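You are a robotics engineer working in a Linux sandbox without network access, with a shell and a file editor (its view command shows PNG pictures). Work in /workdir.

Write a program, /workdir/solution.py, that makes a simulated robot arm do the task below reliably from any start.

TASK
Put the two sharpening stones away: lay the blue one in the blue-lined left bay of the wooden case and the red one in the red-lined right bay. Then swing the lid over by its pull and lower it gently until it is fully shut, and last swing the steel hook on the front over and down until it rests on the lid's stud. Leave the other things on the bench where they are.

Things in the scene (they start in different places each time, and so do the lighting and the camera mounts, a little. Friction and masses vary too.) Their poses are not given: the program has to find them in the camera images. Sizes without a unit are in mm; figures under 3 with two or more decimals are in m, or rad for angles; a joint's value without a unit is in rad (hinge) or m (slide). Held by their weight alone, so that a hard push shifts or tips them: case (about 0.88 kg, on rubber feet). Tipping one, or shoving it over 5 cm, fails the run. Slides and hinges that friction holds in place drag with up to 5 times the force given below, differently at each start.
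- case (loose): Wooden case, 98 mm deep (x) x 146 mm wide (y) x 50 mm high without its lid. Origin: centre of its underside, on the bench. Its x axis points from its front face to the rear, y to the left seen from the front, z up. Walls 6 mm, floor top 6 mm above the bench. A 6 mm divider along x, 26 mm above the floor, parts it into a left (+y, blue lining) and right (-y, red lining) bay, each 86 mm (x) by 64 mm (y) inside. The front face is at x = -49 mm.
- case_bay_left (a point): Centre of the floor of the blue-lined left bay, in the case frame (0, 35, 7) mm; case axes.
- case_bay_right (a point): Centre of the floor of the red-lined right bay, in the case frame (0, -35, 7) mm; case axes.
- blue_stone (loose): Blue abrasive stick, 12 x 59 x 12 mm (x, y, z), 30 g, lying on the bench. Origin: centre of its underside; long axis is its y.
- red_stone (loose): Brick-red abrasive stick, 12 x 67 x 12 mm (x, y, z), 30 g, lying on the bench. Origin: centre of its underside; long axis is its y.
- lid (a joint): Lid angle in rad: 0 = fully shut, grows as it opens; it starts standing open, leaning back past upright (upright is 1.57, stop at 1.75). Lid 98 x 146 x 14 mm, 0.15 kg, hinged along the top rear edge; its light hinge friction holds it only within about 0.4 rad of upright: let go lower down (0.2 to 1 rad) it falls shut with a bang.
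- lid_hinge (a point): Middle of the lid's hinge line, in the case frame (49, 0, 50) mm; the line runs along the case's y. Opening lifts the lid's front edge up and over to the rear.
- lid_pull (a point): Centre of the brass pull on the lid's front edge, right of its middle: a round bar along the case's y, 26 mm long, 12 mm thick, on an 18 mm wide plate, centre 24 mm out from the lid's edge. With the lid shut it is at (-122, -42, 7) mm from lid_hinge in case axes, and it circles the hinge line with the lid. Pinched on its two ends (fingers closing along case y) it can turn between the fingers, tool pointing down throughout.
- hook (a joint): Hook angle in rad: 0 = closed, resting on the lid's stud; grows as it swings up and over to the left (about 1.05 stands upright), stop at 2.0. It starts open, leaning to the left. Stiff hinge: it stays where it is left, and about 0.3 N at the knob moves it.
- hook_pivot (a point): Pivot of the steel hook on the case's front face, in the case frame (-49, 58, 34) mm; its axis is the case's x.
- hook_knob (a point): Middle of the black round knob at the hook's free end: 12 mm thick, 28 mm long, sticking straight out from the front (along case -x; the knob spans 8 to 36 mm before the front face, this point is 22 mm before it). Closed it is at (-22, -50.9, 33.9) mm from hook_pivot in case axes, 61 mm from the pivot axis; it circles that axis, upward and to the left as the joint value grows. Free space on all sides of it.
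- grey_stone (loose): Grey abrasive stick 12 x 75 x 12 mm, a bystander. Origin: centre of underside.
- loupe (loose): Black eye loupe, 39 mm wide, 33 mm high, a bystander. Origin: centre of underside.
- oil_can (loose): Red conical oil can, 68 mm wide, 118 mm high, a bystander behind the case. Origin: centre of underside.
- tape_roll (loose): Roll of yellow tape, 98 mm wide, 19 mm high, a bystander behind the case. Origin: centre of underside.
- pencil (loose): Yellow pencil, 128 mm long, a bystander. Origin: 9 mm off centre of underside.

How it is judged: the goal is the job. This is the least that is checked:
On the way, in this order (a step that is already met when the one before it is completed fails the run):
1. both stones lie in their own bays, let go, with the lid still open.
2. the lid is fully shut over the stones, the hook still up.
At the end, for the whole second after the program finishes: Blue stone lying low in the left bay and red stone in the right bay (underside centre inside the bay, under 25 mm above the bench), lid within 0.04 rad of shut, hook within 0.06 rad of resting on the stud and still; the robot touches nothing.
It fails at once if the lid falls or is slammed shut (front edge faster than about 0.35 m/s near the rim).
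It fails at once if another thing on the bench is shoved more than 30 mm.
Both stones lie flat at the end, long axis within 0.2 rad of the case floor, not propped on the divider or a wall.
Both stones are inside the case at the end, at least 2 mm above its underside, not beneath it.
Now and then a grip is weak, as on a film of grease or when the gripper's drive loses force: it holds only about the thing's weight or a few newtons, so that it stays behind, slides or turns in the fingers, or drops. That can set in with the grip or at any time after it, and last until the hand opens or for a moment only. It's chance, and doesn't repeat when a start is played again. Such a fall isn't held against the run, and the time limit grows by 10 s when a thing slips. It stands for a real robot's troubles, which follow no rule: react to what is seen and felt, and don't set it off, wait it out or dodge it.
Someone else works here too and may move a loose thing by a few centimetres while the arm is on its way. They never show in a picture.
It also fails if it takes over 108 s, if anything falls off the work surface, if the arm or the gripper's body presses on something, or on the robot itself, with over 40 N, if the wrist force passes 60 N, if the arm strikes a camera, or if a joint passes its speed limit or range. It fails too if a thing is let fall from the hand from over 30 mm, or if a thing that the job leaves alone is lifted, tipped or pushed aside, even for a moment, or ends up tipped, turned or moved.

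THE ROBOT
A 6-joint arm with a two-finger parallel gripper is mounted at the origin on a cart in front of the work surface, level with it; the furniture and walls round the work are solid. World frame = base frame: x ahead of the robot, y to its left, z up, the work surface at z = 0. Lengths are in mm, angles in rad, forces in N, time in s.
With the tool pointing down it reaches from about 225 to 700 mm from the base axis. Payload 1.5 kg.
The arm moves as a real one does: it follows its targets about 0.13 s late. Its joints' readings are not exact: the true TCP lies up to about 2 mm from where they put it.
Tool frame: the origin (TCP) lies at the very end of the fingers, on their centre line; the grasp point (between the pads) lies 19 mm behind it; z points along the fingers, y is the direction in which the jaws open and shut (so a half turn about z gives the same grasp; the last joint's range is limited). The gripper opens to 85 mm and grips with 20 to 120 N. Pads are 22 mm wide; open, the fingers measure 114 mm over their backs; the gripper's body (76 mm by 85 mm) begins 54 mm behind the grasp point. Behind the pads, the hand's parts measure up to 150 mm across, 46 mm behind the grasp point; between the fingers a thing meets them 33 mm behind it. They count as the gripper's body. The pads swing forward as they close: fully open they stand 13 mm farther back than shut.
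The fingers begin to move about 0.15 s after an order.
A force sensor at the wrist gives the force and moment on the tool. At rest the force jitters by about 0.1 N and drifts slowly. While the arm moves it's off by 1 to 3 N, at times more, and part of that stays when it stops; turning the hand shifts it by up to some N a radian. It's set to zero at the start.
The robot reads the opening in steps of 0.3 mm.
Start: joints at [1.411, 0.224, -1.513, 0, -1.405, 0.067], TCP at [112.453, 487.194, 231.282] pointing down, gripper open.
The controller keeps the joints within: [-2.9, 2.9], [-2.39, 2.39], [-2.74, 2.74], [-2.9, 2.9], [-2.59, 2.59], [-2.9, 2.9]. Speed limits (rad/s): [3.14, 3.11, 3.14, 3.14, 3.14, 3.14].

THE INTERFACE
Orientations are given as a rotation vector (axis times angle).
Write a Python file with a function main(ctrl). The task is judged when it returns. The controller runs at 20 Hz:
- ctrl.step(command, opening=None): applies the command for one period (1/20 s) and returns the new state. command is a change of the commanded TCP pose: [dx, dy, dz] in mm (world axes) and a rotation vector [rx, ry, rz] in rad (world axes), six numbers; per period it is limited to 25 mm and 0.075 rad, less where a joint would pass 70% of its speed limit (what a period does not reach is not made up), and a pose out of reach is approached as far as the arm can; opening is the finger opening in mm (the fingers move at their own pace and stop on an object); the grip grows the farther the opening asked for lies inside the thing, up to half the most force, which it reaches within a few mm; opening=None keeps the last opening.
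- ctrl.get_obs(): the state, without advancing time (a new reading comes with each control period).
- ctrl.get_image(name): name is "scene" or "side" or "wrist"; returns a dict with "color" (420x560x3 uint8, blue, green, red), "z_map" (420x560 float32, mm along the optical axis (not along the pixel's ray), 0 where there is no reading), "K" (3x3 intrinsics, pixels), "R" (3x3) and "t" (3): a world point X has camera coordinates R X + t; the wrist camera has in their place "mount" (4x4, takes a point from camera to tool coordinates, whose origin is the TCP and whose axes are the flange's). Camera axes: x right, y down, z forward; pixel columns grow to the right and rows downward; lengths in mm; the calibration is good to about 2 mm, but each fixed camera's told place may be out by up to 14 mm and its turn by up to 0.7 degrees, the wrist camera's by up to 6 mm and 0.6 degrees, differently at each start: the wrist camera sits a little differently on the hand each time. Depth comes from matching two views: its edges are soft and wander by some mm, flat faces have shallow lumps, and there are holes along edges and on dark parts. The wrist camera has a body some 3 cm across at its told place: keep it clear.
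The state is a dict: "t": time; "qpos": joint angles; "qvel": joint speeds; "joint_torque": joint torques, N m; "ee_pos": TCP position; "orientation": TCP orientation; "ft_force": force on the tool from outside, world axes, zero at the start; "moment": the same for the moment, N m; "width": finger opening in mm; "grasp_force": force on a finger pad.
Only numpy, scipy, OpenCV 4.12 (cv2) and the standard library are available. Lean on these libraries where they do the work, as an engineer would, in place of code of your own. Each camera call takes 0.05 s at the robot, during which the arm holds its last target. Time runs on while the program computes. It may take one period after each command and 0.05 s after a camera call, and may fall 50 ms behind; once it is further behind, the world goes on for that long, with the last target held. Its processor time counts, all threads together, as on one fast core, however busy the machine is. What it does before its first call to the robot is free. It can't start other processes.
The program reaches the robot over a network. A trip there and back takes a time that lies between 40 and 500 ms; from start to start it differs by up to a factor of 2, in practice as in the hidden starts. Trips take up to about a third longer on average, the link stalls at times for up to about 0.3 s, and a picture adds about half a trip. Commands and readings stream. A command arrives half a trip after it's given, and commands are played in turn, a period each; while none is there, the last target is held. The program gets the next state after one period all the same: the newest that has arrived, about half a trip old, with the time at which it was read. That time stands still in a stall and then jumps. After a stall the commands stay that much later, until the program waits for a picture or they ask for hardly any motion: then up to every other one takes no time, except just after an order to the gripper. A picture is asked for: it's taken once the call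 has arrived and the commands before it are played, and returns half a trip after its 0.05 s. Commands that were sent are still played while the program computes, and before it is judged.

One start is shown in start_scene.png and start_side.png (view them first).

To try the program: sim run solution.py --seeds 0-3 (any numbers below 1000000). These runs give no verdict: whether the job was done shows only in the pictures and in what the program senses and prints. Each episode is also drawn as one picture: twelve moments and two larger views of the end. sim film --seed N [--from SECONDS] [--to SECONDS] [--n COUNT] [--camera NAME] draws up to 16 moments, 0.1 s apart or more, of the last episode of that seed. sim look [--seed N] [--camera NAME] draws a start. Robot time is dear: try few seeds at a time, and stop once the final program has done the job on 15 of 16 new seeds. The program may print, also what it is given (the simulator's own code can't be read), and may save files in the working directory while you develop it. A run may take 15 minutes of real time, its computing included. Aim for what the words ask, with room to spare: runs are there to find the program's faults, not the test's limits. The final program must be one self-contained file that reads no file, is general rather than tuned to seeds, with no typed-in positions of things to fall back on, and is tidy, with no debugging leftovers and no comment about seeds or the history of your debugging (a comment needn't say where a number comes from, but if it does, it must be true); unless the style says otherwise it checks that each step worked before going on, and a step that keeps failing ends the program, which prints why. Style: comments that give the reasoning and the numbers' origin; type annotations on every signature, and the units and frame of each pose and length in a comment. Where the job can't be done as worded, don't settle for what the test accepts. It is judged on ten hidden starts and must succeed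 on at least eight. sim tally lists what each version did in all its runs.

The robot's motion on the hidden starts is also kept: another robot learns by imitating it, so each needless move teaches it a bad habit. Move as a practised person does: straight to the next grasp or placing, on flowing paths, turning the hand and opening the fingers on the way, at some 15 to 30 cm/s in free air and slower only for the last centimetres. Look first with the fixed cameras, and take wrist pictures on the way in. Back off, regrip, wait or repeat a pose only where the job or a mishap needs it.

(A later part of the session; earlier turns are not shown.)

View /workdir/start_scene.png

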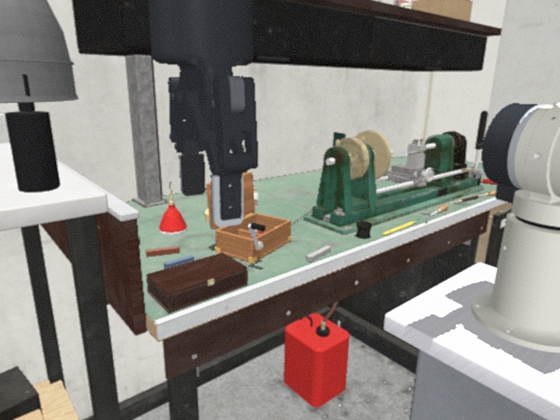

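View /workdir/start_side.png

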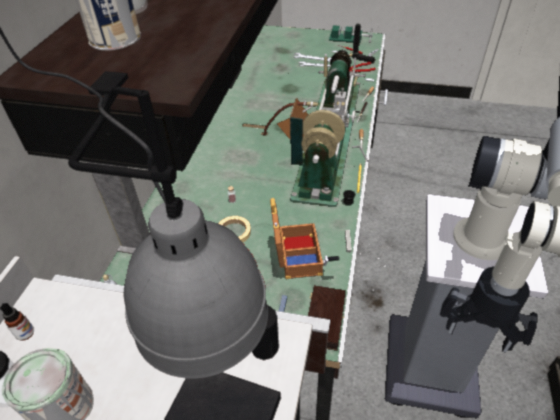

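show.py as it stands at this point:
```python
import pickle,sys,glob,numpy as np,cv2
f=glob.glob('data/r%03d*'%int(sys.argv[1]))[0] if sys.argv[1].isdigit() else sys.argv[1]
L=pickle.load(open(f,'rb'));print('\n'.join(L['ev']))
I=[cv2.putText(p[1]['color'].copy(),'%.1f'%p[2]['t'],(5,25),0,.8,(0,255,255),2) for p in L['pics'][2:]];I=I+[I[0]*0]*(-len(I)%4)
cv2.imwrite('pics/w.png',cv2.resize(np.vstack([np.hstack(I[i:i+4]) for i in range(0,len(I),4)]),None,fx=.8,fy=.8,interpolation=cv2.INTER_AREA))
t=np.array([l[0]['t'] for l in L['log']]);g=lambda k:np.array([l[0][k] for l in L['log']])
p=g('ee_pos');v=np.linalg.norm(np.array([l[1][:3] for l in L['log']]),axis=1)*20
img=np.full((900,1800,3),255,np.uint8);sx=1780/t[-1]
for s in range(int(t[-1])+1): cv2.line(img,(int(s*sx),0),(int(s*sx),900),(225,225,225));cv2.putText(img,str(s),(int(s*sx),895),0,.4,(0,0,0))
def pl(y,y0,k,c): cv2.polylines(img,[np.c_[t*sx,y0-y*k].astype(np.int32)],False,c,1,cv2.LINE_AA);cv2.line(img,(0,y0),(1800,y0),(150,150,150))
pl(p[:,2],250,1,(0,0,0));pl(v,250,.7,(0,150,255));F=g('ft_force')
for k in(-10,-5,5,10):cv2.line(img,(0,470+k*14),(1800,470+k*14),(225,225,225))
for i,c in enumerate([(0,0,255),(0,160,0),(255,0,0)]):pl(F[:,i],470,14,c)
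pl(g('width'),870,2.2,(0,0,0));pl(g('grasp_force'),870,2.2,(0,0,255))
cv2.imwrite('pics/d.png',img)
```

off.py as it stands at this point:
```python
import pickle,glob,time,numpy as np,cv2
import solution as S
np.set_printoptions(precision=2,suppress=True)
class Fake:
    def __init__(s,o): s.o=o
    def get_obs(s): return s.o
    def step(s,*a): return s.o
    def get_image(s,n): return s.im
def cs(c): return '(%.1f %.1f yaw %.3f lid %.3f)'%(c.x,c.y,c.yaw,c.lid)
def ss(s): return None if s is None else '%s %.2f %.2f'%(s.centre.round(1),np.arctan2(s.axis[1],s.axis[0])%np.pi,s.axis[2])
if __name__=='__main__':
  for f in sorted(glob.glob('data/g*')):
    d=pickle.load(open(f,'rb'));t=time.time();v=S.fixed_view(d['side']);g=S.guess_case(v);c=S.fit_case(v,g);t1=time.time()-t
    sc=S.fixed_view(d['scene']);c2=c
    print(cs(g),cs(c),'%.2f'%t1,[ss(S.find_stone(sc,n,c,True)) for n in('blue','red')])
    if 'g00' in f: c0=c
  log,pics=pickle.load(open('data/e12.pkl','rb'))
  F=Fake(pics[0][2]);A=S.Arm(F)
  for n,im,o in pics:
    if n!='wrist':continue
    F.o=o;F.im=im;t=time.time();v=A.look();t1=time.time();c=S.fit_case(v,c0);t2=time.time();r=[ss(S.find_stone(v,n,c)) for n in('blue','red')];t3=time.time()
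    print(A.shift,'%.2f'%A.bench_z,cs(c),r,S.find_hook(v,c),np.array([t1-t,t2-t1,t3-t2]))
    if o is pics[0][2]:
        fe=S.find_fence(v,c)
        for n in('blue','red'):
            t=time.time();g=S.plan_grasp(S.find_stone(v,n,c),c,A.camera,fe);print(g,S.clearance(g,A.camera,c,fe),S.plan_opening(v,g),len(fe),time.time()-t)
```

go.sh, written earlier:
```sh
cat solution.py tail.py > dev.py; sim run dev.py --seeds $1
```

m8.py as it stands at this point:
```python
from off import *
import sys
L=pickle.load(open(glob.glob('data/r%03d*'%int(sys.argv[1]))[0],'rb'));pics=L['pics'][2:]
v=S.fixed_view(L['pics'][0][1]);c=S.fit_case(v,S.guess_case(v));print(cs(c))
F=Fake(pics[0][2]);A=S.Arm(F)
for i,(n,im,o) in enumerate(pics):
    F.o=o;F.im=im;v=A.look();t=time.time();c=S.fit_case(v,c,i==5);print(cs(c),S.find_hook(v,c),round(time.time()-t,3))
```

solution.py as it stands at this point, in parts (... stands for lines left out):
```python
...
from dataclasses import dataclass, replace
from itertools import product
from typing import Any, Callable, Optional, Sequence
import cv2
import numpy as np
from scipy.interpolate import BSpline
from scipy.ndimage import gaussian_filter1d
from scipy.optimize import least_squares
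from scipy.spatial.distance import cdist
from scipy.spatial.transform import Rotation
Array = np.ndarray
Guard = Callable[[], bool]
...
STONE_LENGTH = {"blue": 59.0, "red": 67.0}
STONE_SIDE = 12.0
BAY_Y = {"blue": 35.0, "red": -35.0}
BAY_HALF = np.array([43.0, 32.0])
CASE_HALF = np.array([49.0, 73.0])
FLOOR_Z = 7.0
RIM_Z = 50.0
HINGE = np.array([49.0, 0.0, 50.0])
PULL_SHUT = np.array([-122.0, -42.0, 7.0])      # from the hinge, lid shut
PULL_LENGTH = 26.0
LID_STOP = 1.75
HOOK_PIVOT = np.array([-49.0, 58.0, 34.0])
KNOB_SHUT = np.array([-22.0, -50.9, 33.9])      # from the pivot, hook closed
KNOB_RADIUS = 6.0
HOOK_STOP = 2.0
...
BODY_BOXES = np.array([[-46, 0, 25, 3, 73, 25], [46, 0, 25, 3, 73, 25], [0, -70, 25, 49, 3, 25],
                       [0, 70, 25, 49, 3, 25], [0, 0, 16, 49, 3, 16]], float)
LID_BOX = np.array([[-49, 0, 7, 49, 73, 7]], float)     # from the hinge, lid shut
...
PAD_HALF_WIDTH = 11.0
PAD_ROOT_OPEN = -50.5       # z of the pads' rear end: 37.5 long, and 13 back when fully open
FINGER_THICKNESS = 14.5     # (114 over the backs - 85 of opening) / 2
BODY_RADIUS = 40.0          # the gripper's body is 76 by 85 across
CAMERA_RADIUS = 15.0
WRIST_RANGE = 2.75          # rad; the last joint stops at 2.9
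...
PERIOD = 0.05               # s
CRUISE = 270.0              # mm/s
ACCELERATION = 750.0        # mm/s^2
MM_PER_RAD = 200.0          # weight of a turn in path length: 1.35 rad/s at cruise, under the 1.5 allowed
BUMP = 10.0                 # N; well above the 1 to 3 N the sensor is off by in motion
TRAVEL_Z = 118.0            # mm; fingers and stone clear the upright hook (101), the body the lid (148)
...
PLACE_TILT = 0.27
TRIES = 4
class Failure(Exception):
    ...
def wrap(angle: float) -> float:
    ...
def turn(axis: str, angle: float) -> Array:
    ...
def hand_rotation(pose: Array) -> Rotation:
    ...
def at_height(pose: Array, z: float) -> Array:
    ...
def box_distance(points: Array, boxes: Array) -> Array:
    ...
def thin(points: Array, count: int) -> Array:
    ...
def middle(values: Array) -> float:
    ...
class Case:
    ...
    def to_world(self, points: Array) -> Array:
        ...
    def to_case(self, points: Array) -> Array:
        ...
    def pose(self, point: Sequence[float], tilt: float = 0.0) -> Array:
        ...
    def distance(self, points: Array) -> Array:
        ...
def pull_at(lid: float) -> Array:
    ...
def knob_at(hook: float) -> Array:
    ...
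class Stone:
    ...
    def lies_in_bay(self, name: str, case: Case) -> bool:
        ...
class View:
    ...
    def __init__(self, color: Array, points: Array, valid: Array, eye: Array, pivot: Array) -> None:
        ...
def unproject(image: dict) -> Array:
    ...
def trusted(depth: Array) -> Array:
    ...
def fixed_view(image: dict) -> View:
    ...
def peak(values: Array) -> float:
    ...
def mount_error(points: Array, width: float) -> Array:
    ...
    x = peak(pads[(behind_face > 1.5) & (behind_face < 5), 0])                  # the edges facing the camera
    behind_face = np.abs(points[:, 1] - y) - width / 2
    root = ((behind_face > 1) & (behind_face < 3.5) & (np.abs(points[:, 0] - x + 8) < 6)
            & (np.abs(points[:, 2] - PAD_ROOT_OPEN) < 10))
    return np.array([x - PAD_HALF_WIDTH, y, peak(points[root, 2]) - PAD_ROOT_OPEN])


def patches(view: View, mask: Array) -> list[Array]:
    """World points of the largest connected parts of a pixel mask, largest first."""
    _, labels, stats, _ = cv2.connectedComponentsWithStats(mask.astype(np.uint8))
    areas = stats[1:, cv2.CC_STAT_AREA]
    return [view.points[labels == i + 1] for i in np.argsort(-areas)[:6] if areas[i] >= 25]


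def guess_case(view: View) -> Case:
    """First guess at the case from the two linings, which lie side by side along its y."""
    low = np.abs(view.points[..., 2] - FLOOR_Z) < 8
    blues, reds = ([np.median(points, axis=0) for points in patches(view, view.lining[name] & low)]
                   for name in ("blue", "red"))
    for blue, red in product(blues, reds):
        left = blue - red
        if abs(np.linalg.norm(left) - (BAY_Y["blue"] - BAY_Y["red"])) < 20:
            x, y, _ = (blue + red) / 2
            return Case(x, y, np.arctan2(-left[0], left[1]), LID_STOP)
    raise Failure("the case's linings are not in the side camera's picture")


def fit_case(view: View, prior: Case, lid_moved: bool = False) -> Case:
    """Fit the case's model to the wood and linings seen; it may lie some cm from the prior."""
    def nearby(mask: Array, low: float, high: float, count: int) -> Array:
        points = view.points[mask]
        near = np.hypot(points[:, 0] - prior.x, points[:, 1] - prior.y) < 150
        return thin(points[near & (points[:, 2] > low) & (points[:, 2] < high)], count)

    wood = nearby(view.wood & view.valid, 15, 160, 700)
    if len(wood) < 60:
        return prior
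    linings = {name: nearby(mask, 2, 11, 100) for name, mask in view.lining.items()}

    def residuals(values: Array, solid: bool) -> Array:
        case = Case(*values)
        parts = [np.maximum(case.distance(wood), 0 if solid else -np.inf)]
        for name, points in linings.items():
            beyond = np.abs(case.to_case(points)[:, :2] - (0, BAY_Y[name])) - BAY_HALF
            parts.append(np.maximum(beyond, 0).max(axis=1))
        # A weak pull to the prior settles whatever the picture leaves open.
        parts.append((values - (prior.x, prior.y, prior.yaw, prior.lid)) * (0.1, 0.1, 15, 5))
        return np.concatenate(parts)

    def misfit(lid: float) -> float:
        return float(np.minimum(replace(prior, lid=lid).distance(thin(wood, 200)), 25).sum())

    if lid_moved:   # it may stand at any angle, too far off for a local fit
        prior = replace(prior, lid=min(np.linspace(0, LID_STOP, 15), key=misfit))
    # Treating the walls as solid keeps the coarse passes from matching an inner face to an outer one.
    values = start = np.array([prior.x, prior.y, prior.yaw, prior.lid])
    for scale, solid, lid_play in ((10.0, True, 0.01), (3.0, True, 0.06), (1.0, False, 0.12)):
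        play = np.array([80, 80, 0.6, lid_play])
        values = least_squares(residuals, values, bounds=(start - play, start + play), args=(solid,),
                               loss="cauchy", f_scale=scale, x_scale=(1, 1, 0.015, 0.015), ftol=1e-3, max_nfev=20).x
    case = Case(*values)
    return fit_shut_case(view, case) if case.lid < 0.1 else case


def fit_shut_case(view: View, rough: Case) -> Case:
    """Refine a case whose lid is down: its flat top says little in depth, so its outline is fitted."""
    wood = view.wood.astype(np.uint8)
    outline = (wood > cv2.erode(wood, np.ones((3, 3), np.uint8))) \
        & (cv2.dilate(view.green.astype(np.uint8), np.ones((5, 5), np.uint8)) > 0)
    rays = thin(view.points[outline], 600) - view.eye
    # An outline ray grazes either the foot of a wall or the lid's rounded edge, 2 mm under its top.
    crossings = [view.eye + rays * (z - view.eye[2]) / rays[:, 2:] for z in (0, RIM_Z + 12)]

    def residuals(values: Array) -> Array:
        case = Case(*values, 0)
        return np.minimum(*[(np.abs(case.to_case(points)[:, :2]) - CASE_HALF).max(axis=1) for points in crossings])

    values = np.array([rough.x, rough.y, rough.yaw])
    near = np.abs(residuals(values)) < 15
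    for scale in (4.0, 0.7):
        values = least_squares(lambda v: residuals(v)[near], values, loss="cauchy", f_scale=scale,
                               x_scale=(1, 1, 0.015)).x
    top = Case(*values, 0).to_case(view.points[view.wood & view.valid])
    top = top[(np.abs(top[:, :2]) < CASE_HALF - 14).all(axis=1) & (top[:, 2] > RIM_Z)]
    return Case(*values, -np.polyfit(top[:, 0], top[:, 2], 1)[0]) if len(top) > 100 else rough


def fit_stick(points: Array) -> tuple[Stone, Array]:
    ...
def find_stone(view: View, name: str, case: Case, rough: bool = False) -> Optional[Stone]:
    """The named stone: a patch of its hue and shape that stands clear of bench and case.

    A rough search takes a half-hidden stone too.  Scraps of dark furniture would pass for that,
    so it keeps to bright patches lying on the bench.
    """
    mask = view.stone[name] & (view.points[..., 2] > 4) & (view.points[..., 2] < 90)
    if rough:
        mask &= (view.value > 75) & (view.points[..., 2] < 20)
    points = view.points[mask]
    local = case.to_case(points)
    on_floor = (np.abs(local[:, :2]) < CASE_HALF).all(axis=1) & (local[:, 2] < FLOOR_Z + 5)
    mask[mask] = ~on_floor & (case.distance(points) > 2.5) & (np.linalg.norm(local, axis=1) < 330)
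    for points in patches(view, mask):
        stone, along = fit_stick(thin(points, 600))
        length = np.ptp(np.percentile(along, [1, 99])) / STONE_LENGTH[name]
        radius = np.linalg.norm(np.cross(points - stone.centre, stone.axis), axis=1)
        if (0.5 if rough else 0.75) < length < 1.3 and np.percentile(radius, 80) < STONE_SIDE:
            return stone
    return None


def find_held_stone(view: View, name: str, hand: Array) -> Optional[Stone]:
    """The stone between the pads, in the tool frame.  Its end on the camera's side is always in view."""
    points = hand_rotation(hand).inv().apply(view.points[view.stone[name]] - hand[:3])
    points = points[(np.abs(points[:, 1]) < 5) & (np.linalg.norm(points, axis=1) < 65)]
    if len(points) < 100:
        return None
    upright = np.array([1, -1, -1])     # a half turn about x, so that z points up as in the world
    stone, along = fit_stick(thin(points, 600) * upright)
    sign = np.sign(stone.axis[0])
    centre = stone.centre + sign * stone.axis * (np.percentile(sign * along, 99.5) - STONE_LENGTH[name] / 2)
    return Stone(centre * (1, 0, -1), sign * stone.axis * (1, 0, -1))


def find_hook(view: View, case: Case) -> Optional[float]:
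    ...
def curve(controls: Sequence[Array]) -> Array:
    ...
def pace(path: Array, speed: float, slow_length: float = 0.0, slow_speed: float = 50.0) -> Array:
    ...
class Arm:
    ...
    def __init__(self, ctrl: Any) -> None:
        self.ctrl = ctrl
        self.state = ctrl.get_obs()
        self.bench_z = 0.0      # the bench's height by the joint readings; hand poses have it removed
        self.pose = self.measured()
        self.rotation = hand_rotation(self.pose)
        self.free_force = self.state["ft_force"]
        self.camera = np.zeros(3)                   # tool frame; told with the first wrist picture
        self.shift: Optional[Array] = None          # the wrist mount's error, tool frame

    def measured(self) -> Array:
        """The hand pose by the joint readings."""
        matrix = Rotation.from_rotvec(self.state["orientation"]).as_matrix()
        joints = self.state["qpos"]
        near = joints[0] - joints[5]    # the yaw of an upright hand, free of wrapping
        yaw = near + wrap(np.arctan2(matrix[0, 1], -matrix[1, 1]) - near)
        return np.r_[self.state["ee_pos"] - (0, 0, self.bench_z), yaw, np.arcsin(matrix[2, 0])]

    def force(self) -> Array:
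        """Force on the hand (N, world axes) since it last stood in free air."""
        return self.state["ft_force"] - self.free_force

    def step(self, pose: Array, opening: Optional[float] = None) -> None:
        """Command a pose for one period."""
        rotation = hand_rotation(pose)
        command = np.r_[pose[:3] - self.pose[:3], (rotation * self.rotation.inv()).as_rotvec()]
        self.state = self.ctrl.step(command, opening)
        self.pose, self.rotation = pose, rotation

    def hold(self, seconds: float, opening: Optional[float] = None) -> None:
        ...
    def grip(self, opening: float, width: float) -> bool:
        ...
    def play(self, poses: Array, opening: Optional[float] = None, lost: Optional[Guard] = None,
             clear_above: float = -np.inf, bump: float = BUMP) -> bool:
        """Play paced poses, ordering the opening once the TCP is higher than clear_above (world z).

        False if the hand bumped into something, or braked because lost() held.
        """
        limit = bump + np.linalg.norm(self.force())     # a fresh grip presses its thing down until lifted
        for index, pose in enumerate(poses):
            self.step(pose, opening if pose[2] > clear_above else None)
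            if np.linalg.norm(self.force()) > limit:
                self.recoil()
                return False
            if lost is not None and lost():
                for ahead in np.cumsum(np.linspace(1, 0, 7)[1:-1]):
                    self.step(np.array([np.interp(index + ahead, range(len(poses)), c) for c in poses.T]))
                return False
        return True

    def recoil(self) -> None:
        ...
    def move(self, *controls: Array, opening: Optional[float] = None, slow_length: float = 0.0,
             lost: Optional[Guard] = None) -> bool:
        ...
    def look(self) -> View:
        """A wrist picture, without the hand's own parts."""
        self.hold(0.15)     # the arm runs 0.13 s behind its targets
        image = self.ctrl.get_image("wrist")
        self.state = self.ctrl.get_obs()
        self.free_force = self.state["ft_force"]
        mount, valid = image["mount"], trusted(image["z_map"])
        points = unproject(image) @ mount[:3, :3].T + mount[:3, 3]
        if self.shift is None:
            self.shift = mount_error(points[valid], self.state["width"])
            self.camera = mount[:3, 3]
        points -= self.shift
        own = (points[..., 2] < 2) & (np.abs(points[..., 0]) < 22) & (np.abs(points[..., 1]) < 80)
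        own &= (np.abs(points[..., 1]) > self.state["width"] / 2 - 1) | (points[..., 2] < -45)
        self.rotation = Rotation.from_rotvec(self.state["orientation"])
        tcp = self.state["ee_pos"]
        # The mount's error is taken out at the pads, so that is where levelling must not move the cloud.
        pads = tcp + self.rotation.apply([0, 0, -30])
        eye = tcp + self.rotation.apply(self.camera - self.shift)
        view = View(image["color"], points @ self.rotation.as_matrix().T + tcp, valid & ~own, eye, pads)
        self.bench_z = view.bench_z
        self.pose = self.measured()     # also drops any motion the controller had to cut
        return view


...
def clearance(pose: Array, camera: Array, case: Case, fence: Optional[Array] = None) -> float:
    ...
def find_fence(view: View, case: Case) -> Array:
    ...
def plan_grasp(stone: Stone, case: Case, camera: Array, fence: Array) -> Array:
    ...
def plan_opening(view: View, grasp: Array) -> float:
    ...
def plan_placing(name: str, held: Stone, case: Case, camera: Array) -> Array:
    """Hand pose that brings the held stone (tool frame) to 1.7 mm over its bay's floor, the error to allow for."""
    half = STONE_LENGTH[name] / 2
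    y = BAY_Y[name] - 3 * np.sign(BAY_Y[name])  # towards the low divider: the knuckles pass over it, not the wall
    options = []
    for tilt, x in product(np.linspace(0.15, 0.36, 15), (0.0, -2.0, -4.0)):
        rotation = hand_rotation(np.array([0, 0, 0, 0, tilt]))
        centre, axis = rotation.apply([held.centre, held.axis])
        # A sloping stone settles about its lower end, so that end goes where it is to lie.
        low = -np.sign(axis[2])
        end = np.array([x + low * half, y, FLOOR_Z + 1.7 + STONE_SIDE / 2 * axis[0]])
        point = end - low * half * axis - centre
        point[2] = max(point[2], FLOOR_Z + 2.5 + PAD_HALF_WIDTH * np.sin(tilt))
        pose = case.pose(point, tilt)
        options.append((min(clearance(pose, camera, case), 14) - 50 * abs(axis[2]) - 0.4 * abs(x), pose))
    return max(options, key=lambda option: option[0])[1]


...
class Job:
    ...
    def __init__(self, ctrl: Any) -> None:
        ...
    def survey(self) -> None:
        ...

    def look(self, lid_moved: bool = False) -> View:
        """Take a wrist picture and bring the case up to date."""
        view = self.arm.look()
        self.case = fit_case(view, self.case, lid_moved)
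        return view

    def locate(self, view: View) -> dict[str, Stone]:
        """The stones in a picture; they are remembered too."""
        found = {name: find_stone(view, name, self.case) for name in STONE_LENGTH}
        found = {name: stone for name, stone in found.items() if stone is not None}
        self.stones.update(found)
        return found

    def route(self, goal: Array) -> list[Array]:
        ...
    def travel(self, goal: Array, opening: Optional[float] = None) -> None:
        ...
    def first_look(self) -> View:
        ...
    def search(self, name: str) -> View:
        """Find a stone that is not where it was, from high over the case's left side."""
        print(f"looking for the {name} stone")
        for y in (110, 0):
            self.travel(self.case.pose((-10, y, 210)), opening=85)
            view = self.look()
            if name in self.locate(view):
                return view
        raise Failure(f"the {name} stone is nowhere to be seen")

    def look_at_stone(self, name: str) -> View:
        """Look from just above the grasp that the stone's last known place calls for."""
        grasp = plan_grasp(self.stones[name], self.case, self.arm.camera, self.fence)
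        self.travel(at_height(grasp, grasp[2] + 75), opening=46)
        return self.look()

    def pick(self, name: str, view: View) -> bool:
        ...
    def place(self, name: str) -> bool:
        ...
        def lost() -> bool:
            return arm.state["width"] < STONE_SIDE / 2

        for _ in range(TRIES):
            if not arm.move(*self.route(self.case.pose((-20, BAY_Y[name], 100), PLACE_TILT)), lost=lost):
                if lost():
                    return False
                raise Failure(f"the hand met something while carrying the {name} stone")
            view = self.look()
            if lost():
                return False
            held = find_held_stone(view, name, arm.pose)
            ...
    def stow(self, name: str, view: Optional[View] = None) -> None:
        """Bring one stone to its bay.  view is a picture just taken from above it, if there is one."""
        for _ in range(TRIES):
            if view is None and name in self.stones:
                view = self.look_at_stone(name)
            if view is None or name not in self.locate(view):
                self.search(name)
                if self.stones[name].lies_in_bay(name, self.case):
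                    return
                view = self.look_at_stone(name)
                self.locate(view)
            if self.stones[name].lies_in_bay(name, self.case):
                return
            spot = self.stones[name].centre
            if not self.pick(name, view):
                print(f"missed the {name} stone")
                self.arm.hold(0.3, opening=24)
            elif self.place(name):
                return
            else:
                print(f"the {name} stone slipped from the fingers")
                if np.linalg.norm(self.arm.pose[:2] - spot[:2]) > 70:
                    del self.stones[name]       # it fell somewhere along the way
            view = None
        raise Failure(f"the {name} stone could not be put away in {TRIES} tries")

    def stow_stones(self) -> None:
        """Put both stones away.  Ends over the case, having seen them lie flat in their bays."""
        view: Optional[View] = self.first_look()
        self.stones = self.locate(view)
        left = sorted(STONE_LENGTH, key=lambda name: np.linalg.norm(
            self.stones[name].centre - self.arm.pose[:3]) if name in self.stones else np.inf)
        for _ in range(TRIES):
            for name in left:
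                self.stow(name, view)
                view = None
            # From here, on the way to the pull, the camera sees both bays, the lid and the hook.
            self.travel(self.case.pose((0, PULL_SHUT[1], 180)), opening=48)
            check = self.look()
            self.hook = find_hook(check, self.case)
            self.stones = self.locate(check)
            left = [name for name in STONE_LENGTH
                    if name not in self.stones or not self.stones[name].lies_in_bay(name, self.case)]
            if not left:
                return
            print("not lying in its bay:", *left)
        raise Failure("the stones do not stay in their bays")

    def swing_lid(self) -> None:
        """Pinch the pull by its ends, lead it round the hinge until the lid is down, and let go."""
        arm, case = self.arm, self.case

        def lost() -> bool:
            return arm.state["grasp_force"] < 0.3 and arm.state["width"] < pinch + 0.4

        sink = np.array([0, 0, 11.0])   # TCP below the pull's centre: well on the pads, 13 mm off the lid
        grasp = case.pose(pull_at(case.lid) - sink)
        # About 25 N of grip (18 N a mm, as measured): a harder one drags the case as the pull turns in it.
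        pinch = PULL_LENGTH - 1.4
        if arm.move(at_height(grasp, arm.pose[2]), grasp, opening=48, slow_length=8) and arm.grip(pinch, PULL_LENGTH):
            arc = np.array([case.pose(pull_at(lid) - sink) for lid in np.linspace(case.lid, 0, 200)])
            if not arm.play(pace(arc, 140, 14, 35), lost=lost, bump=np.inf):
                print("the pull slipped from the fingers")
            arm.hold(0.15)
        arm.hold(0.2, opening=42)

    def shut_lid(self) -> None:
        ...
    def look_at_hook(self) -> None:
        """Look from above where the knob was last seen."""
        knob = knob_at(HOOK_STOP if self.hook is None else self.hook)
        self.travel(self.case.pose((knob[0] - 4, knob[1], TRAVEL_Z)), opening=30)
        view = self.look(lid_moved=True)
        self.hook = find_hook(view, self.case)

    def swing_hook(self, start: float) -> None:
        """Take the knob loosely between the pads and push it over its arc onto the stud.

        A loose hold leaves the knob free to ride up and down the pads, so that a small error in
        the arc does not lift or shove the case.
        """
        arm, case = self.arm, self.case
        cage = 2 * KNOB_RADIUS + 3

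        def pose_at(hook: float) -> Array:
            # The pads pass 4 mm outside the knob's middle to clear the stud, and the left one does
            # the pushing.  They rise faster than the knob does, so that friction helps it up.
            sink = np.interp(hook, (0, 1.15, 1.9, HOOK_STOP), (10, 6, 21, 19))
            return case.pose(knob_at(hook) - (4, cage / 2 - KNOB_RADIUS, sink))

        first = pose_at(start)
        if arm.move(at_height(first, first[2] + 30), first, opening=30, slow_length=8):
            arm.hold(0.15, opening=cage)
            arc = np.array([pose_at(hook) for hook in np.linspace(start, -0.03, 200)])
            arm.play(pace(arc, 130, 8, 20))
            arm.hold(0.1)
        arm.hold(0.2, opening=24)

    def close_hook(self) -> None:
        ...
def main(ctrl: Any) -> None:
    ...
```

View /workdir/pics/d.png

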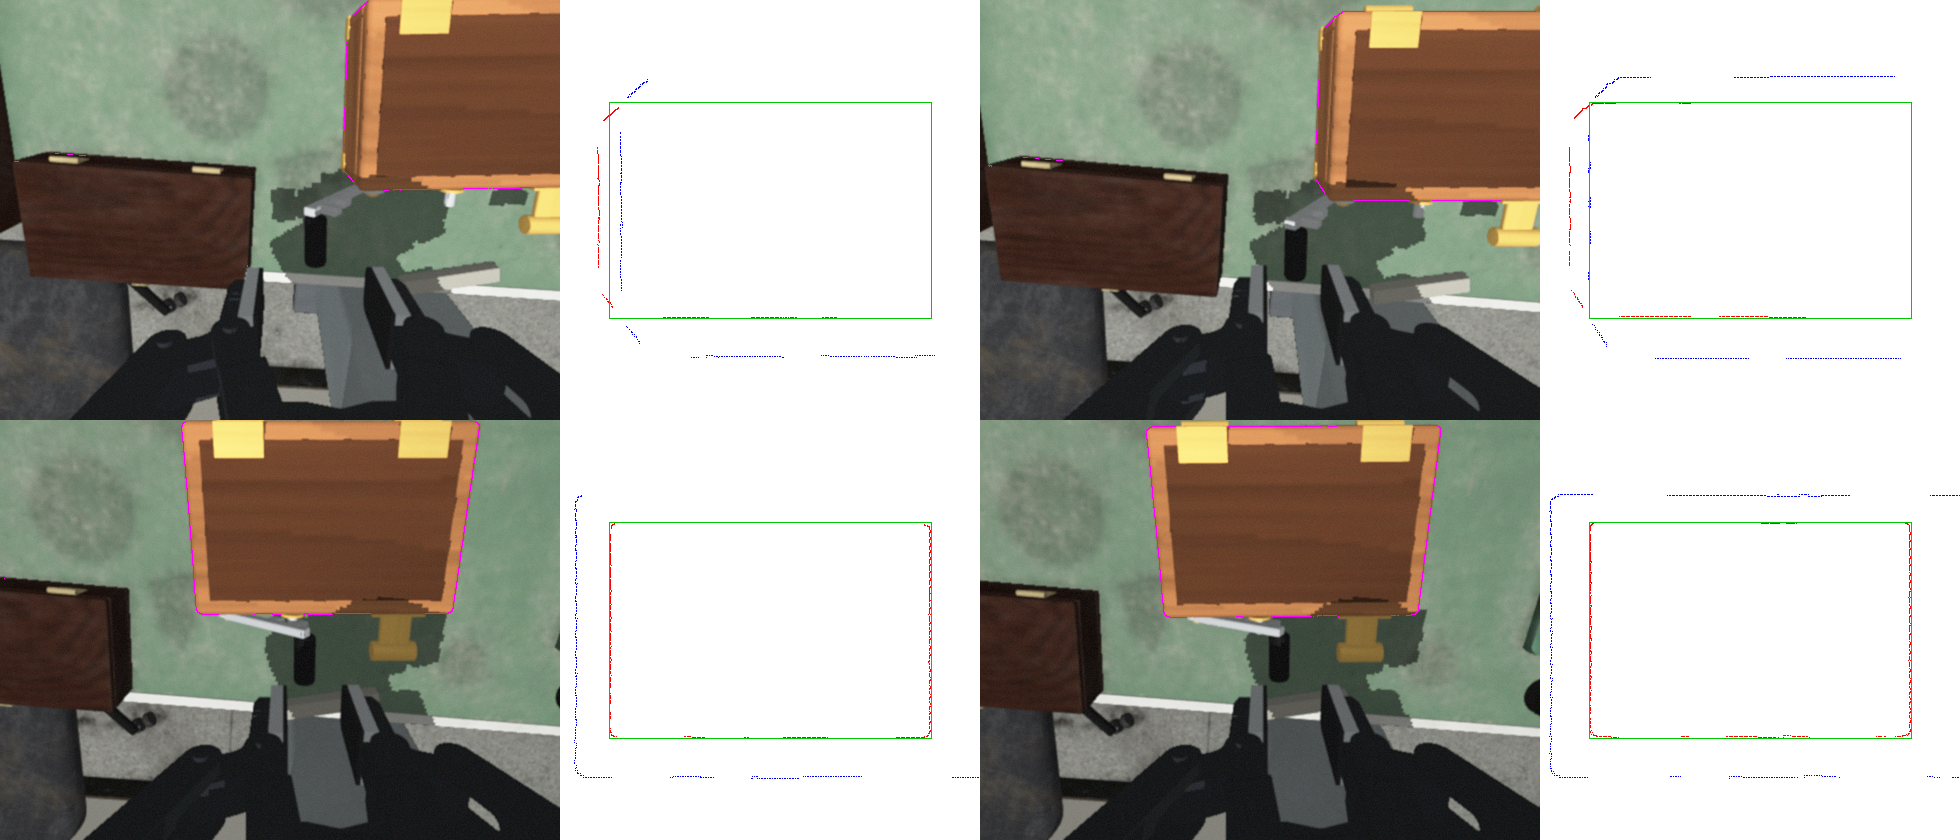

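```bash
cd /workdir; cat > ed.py <<'E'
s=open('solution.py').read()
def rep(a,b):
    global s
    assert s.count(a)==1,(a,s.count(a));s=s.replace(a,b)
def between(a,b,c):
    global s
    i=s.index(a);j=s.index(b,i);s=s[:i]+c+s[j:]
def save(): open('solution.py','w').write(s)
E
python3 - <<'E'
from ed import *
between("    # An outline ray grazes","    values = np.array([rough.x",'''    # An outline ray grazes the walls at some height between the bench and the lid's rounded edge.
    heights = np.linspace(0, RIM_Z + 12, 10)[:, None, None]
    crossings = view.eye + rays * (heights - view.eye[2]) / rays[:, 2:]

    def residuals(values: Array) -> Array:
        outside = (np.abs(Case(*values, 0).to_case(crossings)[..., :2]) - CASE_HALF).max(axis=2)
        return outside.min(axis=0) + 0.6    # the last wood pixel lies about one pixel inside the edge

''')
between('        """Look from above where the knob',"        view = self.look(lid_moved",'''        """Look on the way from the pull to the knob, from where the lid's whole width is in view."""
        self.travel(self.case.pose((-66, 35, TRAVEL_Z)), opening=30)
''')
rep("if arm.move(at_height(first, first[2] + 30), first,","if arm.move(at_height(first, TRAVEL_Z), at_height(first, first[2] + 25), first,")
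rep('''            self.hook = find_hook(check, self.case)
''','')
rep("both bays, the lid and the hook.","both bays and the lid.")
save()
E
OMP_NUM_THREADS=1 python3 m8.py 14; sh go.sh 0-1; python3 show.py 16; cp pics/d.png pics/d2.png; python3 show.py 15
```

View /workdir/pics/d.png

View /workdir/pics/d2.png

```text
(500.3 151.3 yaw 0.066 lid 1.719)
(493.0 144.7 yaw 0.070 lid 1.721) 1.7078082666273522 0.054
(493.2 145.2 yaw 0.071 lid 1.720) 1.7086158190239233 0.052
(493.2 145.2 yaw 0.071 lid 1.720) None 0.006
(493.2 143.5 yaw 0.072 lid 1.719) None 0.056
(493.5 144.5 yaw 0.072 lid 1.725) 1.7087792913411572 0.057
(495.9 142.2 yaw 0.086 lid 0.000) 1.70112321822529 0.089
(495.4 142.6 yaw 0.087 lid 0.000) 1.5844189407404812 0.08
(496.2 143.5 yaw 0.090 lid -0.001) 0.1310341263708299 0.088
(496.6 143.3 yaw 0.092 lid -0.001) 0.005527905375793122 0.094
seed 0: ran (20.94 s, 0.79 s of it while the program computed)
  peaks (forces smoothed over 0.04 s; joint_speed as a share of its limit): {'wrist_N': 10.24, 'joint_speed': 0.43}
  printed:
    stopped: the hand met something where the way should be free
    data/r015_1470.pkl
seed 1: ran (32.57 s, 1.26 s of it while the program computed)
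  peaks (forces smoothed over 0.04 s; joint_speed as a share of its limit): {'wrist_N': 14.79, 'joint_speed': 0.55}
  printed:
    done: stones in their bays, lid shut, hook closed
    data/r016_1471.pkl
seed 0 drawn, picture: /workdir/pics/film_17_0.png
seed 1 drawn, picture: /workdir/pics/film_17_1.png
2 run
  0.0 fit_case  case 491.0 182.9 yaw 0.337 lid 1.750
  0.0 find_stone blue [580.9 323.8   5.1] h1.54 s-0.03
  0.0 find_stone red [502.4 337.6   5.8] h1.68 s0.07
  3.0 mount_error  [-2.91 -4.03 -1.81]
  3.0 fit_case  case 489.7 185.5 yaw 0.348 lid 1.725
  3.0 find_stone blue [573.8 325.2   6.4] h1.49 s0.00
  3.0 find_stone red [500.6 339.1   6.4] h1.60 s-0.00
  3.0 find_stone blue [573.8 325.2   6.4] h1.49 s0.00
  3.0 find_stone red [500.6 339.1   6.4] h1.60 s-0.00
  3.0 plan_grasp gap 22 [500.61 339.08   3.43   1.6    0.05]
  3.0 plan_opening  46.000
  7.9 fit_case  case 489.4 185.4 yaw 0.350 lid 1.726
  7.9 find_held_stone red [ 0.3 -0.  -3.5] h0.00 s0.07
  7.9 plan_placing gap 15 [500.42 155.3   17.4    0.35   0.26]
  9.7 plan_grasp gap 18 [573.84 325.18   2.92   1.49   0.  ]
 12.1 fit_case  case 459.6 196.4 yaw -0.183 lid 1.606
 12.1 find_stone blue [575.5 325.2   6.5] h1.49 s-0.01
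 12.1 find_stone red [438.  349.   24.6] h1.56 s-0.00
 12.1 plan_grasp gap 21 [575.46 325.21   4.43   1.49   0.14]
 12.1 plan_opening  46.000
 16.7 fit_case  case 489.3 186.1 yaw 0.350 lid 1.726
 16.7 find_held_stone blue [ 0.2 -0.  -2.4] h0.00 s0.15
 16.7 plan_placing gap 14 [478.52 216.24  13.91   0.35   0.21]
 20.3 fit_case  case 489.8 186.2 yaw 0.349 lid 1.729
 20.3 find_stone blue [478.8 216.9  12.8] h0.36 s0.00
 20.3 find_stone red [501.5 154.6  12.7] h0.33 s0.01
 26.1 fit_case  case 491.0 186.6 yaw 0.350 lid -0.001
 26.1 find_hook  1.755
 30.6 fit_case  case 490.7 186.5 yaw 0.354 lid -0.000
 30.6 find_hook  0.003
  0.0 fit_case  case 500.3 151.3 yaw 0.066 lid 1.719
  0.0 find_stone blue [571.3 343.5   5.2] h1.80 s0.03
  0.0 find_stone red [500.9 347.1   4.9] h1.20 s-0.06
  3.1 mount_error  [-4.04  2.11 -2.42]
  3.1 fit_case  case 492.9 144.7 yaw 0.070 lid 1.722
  3.1 find_stone blue [574.1 357.2   6.4] h1.73 s-0.00
  3.1 find_stone red [507.9 356.7   6.4] h1.21 s0.01
  3.1 find_stone blue [574.1 357.2   6.4] h1.73 s-0.00
  3.1 find_stone red [507.9 356.7   6.4] h1.21 s0.01
  3.1 plan_grasp gap 39 [507.88 356.68   5.79   1.21   0.27]
  3.1 plan_opening  46.000
  8.0 fit_case  case 493.2 145.0 yaw 0.072 lid 1.720
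  8.0 find_held_stone red [-1.3 -0.  -1. ] h0.00 s0.27
  8.0 plan_placing gap 15 [497.04 113.23  14.3    0.07   0.27]
  9.8 plan_grasp gap 42 [574.07 357.21   5.84   1.73   0.27]
 12.5 fit_case  case 493.2 145.0 yaw 0.072 lid 1.720
 12.5 find_stone blue [574.  357.6   6.4] h1.73 s0.01
 12.5 find_stone red None
 12.5 plan_grasp gap 42 [574.03 357.55   5.86   1.73   0.27]
 12.5 plan_opening  46.000
 17.1 fit_case  case 493.2 144.5 yaw 0.071 lid 1.720
 17.1 find_held_stone blue [-0.7 -0.  -1.8] h0.00 s0.27
 17.1 plan_placing gap 20 [492.01 176.45  13.31   0.07   0.27]
```

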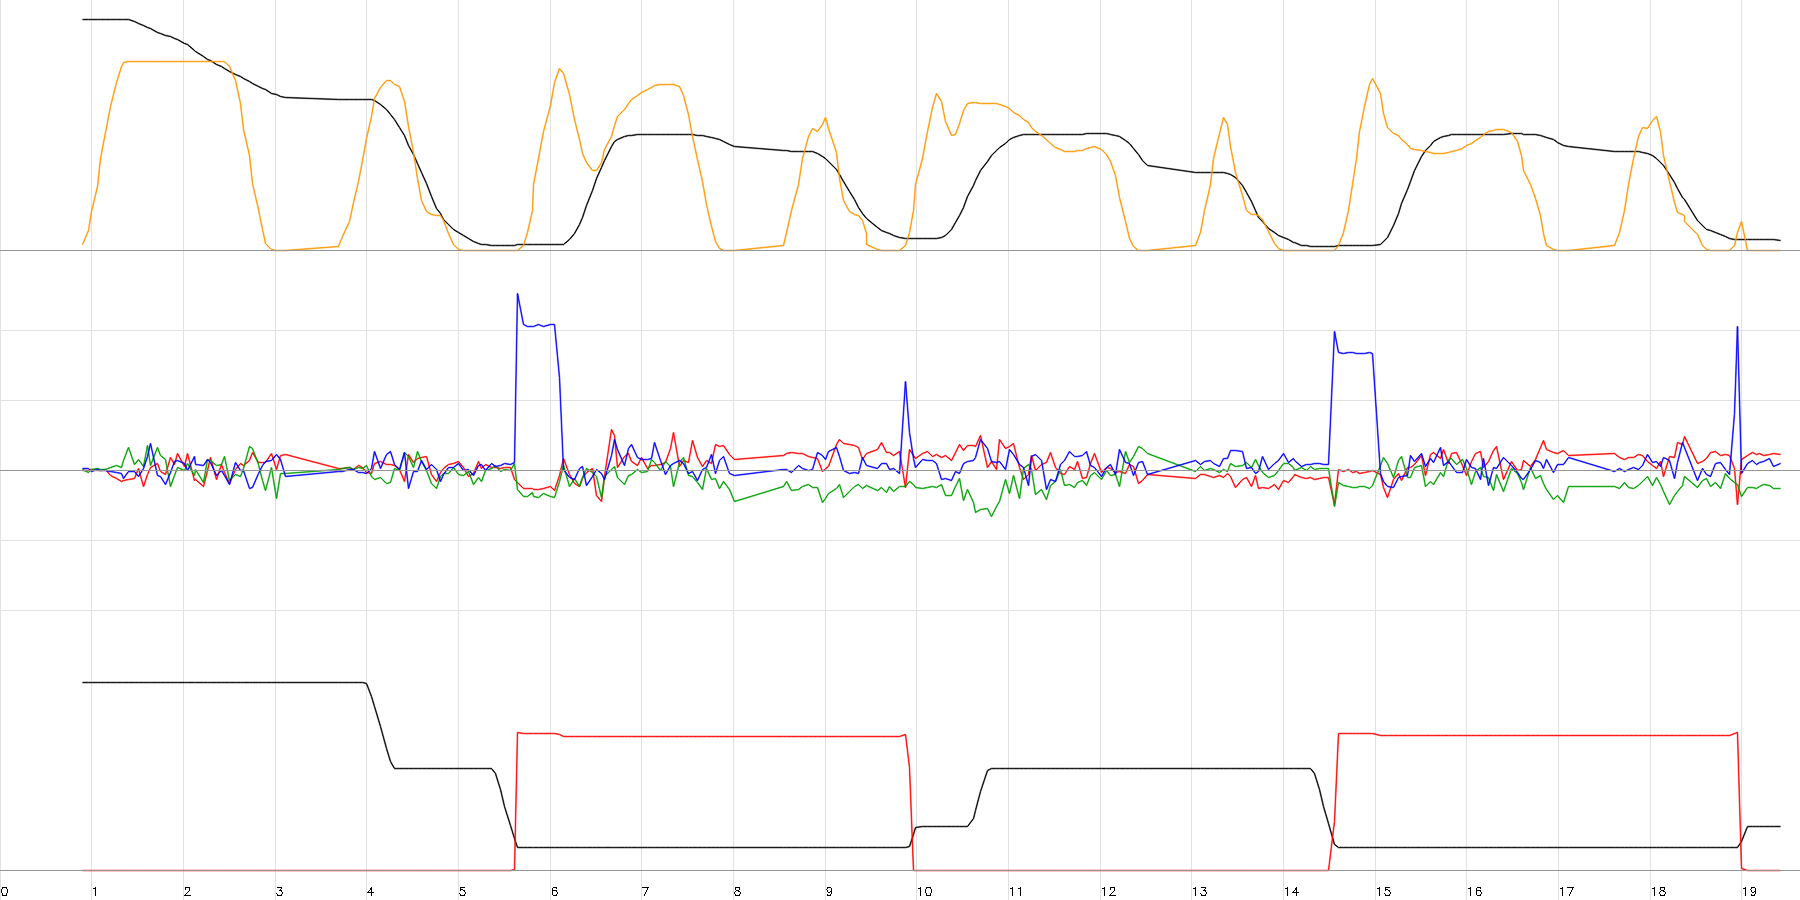

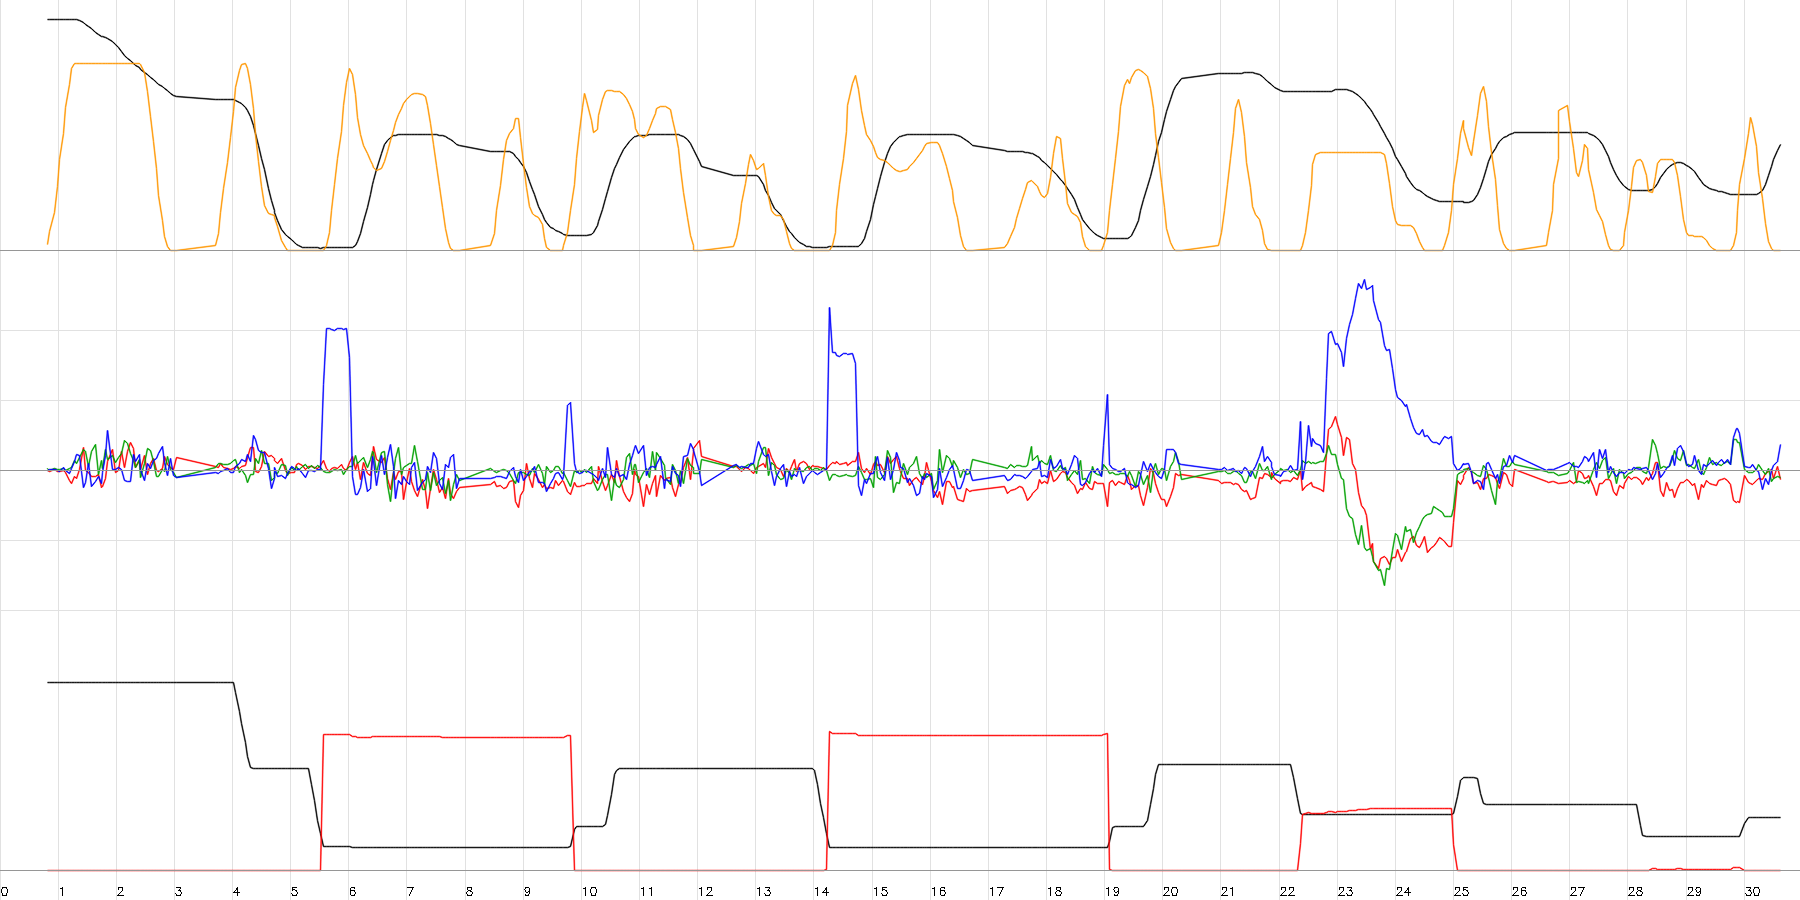

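```bash
cd /workdir; python3 - <<'E'
from ed import *
rep('''        limit = bump + np.linalg.norm(self.force())     # a fresh grip presses its thing down until lifted
''','')
rep('''            if np.linalg.norm(self.force()) > limit:
''','''            # Readings come late: until they show the hand under way, they tell of the step before.
            under_way = np.linalg.norm(self.measured()[:3] - poses[0, :3]) > 6 and index > 4
            if under_way and np.linalg.norm(self.state["ft_force"] - self.free_force) > bump:
''')
between("    def force(self)","    def step(self","")
rep('''        self.free_force = self.state["ft_force"]
        self.camera''','''        self.free_force = self.state["ft_force"]    # N, world axes; the reading when last still in free air
        self.camera''')
rep('''        self.rotation = Rotation.from_rotvec(self.state["orientation"])
        tcp''','''        rotation = Rotation.from_rotvec(self.state["orientation"])
        tcp''')
rep("pads = tcp + self.rotation","pads = tcp + rotation")
rep("eye = tcp + self.rotation","eye = tcp + rotation")
rep("points @ self.rotation.as_matrix()","points @ rotation.as_matrix()")
rep('''        self.bench_z = view.bench_z
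        self.pose = self.measured()     # also drops any motion the controller had to cut
''','''        self.pose = at_height(self.pose, self.pose[2] + self.bench_z - view.bench_z)
        self.bench_z = view.bench_z
        if np.linalg.norm(self.measured()[:3] - self.pose[:3]) > 4:     # the controller had to cut some motion
            self.pose, self.rotation = self.measured(), rotation
''')
rep("find_held_stone(view, name, arm.pose)","find_held_stone(view, name, arm.measured())")
rep("FLOOR_Z + 1.7 +","FLOOR_Z + 2.2 +");rep("to 1.7 mm over","to 2.2 mm over")
# case fit: only when enough of it is explained
rep('''    if len(wood) < 60:
        return prior
''','''    if len(wood) < 300:
        return prior
''')
rep('''    case = Case(*values)
    return fit_shut''','''    case = Case(*values)
    if np.mean(np.abs(case.distance(wood)) < 3) < 0.5:
        raise Failure("the wood in the picture does not fit the case")
    return fit_shut''')
rep('''opening=46)
        return self.look()''','''opening=46)
        return self.arm.look()      # too little of the case is in view to fit it''')
# stones
between("def patches","def guess_case",'''def patches(mask: Array) -> list[Array]:
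    """Masks of the largest connected parts of a pixel mask, largest first."""
    _, labels, stats, _ = cv2.connectedComponentsWithStats(mask.astype(np.uint8))
    areas = stats[1:, cv2.CC_STAT_AREA]
    return [labels == i + 1 for i in np.argsort(-areas)[:6] if areas[i] >= 25]


def grow(mask: Array, pixels: int) -> Array:
    """A pixel mask widened all round."""
    return cv2.dilate(mask.astype(np.uint8), np.ones((2 * pixels + 1,) * 2, np.uint8)) > 0


''')
rep('''([np.median(points, axis=0) for points in patches(view, view.lining[name] & low)]''','''([np.median(view.points[patch], axis=0) for patch in patches(view.lining[name] & low)]''')
between("    wood = view.wood.astype","    rays =","    outline = view.wood & grow(~view.wood, 1) & grow(view.green, 2)\n")
between("    for points in patches(view, mask):","def find_held",'''    for patch in patches(mask):
        points = thin(view.points[patch], 600)
        stone, along = fit_stick(points)
        length = np.ptp(np.percentile(along, [1, 99])) / STONE_LENGTH[name]
        radius = np.linalg.norm(np.cross(points - stone.centre, stone.axis), axis=1)
        if not (0.5 if rough else 0.75) < length < 1.3 or np.percentile(radius, 80) > STONE_SIDE:
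            continue
        if rough:
            return stone
        # A stone stands proud of what is around it and is about as bright; a strip of dark wood is not.
        ring = grow(patch, 7) & ~grow(patch, 4)
        ground = ring & view.valid & (view.points[..., 2] < stone.centre[2] + 1)
        if ground.sum() > 0.25 * ring.sum() and np.median(view.value[patch]) > 0.6 * np.median(view.value[ground]):
            return stone
    return None


''')
rep('''        """The stones in a picture; they are remembered too."""
        found = {name: find_stone(view, name, self.case) for name in STONE_LENGTH}''','''        """Those of the named stones that are in a picture; their places are remembered too."""
        found = {name: find_stone(view, name, self.case) for name in names}''')
rep("def locate(self, view: View)","def locate(self, view: View, *names: str)")
rep("if name in self.locate(view):","if self.locate(view, name):")
rep("name not in self.locate(view):","not self.locate(view, name):")
rep("                self.locate(view)\n","                self.locate(view, name)\n")
rep("self.stones = self.locate(view)","self.stones = self.locate(view, *STONE_LENGTH)")
rep("self.stones = self.locate(check)","self.stones = self.locate(check, *STONE_LENGTH)")
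rep('''            arc = np.array([case.pose(pull_at(lid) - sink) for lid in np.linspace(case.lid, 0, 200)])
''','''            # The lagging arm cuts the arc short by about 1 mm, so the arc is bowed out by that much.
            bow = 1 + np.sin(np.linspace(0, np.pi, 200)) / -PULL_SHUT[0]
            arc = np.array([case.pose(HINGE + (pull_at(lid) - HINGE) * (k, 1, k) - sink)
                            for lid, k in zip(np.linspace(case.lid, 0, 200), bow)])
''')
save()
E
cat > m8.py <<'E'
from off import *
import sys
for r in sys.argv[1:]:
  L=pickle.load(open(glob.glob('data/r%03d*'%int(r))[0],'rb'));pics=L['pics'][2:]
  v=S.fixed_view(L['pics'][0][1]);c=S.fit_case(v,S.guess_case(v));print(cs(c))
  F=Fake(pics[0][2]);A=S.Arm(F)
  for i,(n,im,o) in enumerate(pics):
    F.o=o;F.im=im;t=time.time();v=A.look();t1=time.time()
    if i!=2:c=S.fit_case(v,c,i==5)
    t2=time.time();st=[ss(S.find_stone(v,n,c)) for n in('blue','red')];t3=time.time()
    print(cs(c),st,np.array([t1-t,t2-t1,t3-t2]))
E
OMP_NUM_THREADS=1 python3 m8.py 14 16;  sh go.sh 2-5
```

```text
(500.3 151.3 yaw 0.066 lid 1.719)
(493.0 144.7 yaw 0.070 lid 1.721) ['[574.  356.9   6.4] 1.73 -0.00', '[507.6 356.5   6.4] 1.21 -0.00'] [0.12 0.08 0.04]
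(493.2 145.2 yaw 0.071 lid 1.720) [None, '[398.9 285.3  31. ] 0.02 0.00'] [0.06 0.07 0.03]
(493.2 145.2 yaw 0.071 lid 1.720) ['[574.6 358.    6.4] 1.73 -0.01', None] [0.05 0.   0.03]
(493.2 143.5 yaw 0.072 lid 1.719) [None, '[496.7 108.6  12.8] 0.07 0.00'] [0.05 0.09 0.04]
(493.5 144.5 yaw 0.072 lid 1.725) ['[492.7 178.3  12.8] 0.08 0.00', None] [0.05 0.09 0.03]
(495.9 142.2 yaw 0.086 lid 0.000) [None, None] [0.05 0.15 0.06]
(495.4 142.6 yaw 0.087 lid 0.000) [None, None] [0.05 0.12 0.05]
(496.2 143.5 yaw 0.090 lid -0.001) [None, None] [0.05 0.12 0.05]
(496.6 143.3 yaw 0.092 lid -0.001) [None, None] [0.05 0.15 0.04]
(491.0 182.9 yaw 0.337 lid 1.750)
(489.7 185.5 yaw 0.348 lid 1.725) ['[573.8 325.2   6.4] 1.49 0.00', '[500.6 339.1   6.4] 1.60 -0.00'] [0.1  0.09 0.05]
(489.4 185.4 yaw 0.350 lid 1.726) [None, None] [0.03 0.05 0.02]
(489.4 185.4 yaw 0.350 lid 1.726) ['[575.5 325.2   6.5] 1.49 -0.01', '[703.7 266.9   0.6] 0.11 -0.04'] [0.03 0.   0.02]
(489.2 186.1 yaw 0.350 lid 1.727) [None, '[500.4 154.8  12.8] 0.35 0.00'] [0.03 0.05 0.04]
(489.8 186.2 yaw 0.348 lid 1.728) ['[478.8 216.9  12.8] 0.36 0.00', '[501.5 154.6  12.7] 0.33 0.01'] [0.03 0.05 0.03]
(491.0 186.6 yaw 0.350 lid -0.001) [None, None] [0.03 0.08 0.04]
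(490.7 186.5 yaw 0.354 lid -0.000) [None, None] [0.03 0.08 0.04]
seed 2: ran (50.45 s, 1.62 s of it while the program computed)
  peaks (forces smoothed over 0.04 s; joint_speed as a share of its limit): {'wrist_N': 13.41, 'joint_speed': 0.42}; upsets: ['blue_stone was moved 19 mm at 2.7 s']
  printed:
    the red stone slipped from the fingers
    the lid is still open by 0.20 rad
    the lid is still open by 0.20 rad
    the lid is still open by 0.20 rad
    done: stones in their bays, lid shut, hook closed
    data/r020_1551.pkl
seed 3: ran (34.62 s, 1.05 s of it while the program computed)
  peaks (forces smoothed over 0.04 s; joint_speed as a share of its limit): {'wrist_N': 13.68, 'joint_speed': 0.43}; upsets: ['blue_stone was moved 25 mm at 2.1 s']
  printed:
    the lid is still open by 0.03 rad
    done: stones in their bays, lid shut, hook closed
    data/r017_1556.pkl
seed 4: ran (32.92 s, 1.31 s of it while the program computed)
  peaks (forces smoothed over 0.04 s; joint_speed as a share of its limit): {'wrist_N': 11.64, 'joint_speed': 0.48}
  printed:
    the lid is still open by 0.21 rad
    stopped: the wood in the picture does not fit the case
    data/r018_1552.pkl
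seed 5: ran (40.48 s, 1.95 s of it while the program computed)
  peaks (forces smoothed over 0.04 s; joint_speed as a share of its limit): {'wrist_N': 11.83, 'joint_speed': 0.52}
  printed:
    the lid is still open by 0.23 rad
    the lid is still open by 0.23 rad
    the lid is still open by 0.23 rad
    stopped: the wood in the picture does not fit the case
    data/r019_1554.pkl
seed 2 drawn, picture: /workdir/pics/film_21_2.png
seed 3 drawn, picture: /workdir/pics/film_21_3.png
seed 4 drawn, picture: /workdir/pics/film_21_4.png
seed 5 drawn, picture: /workdir/pics/film_21_5.png
4 run
```

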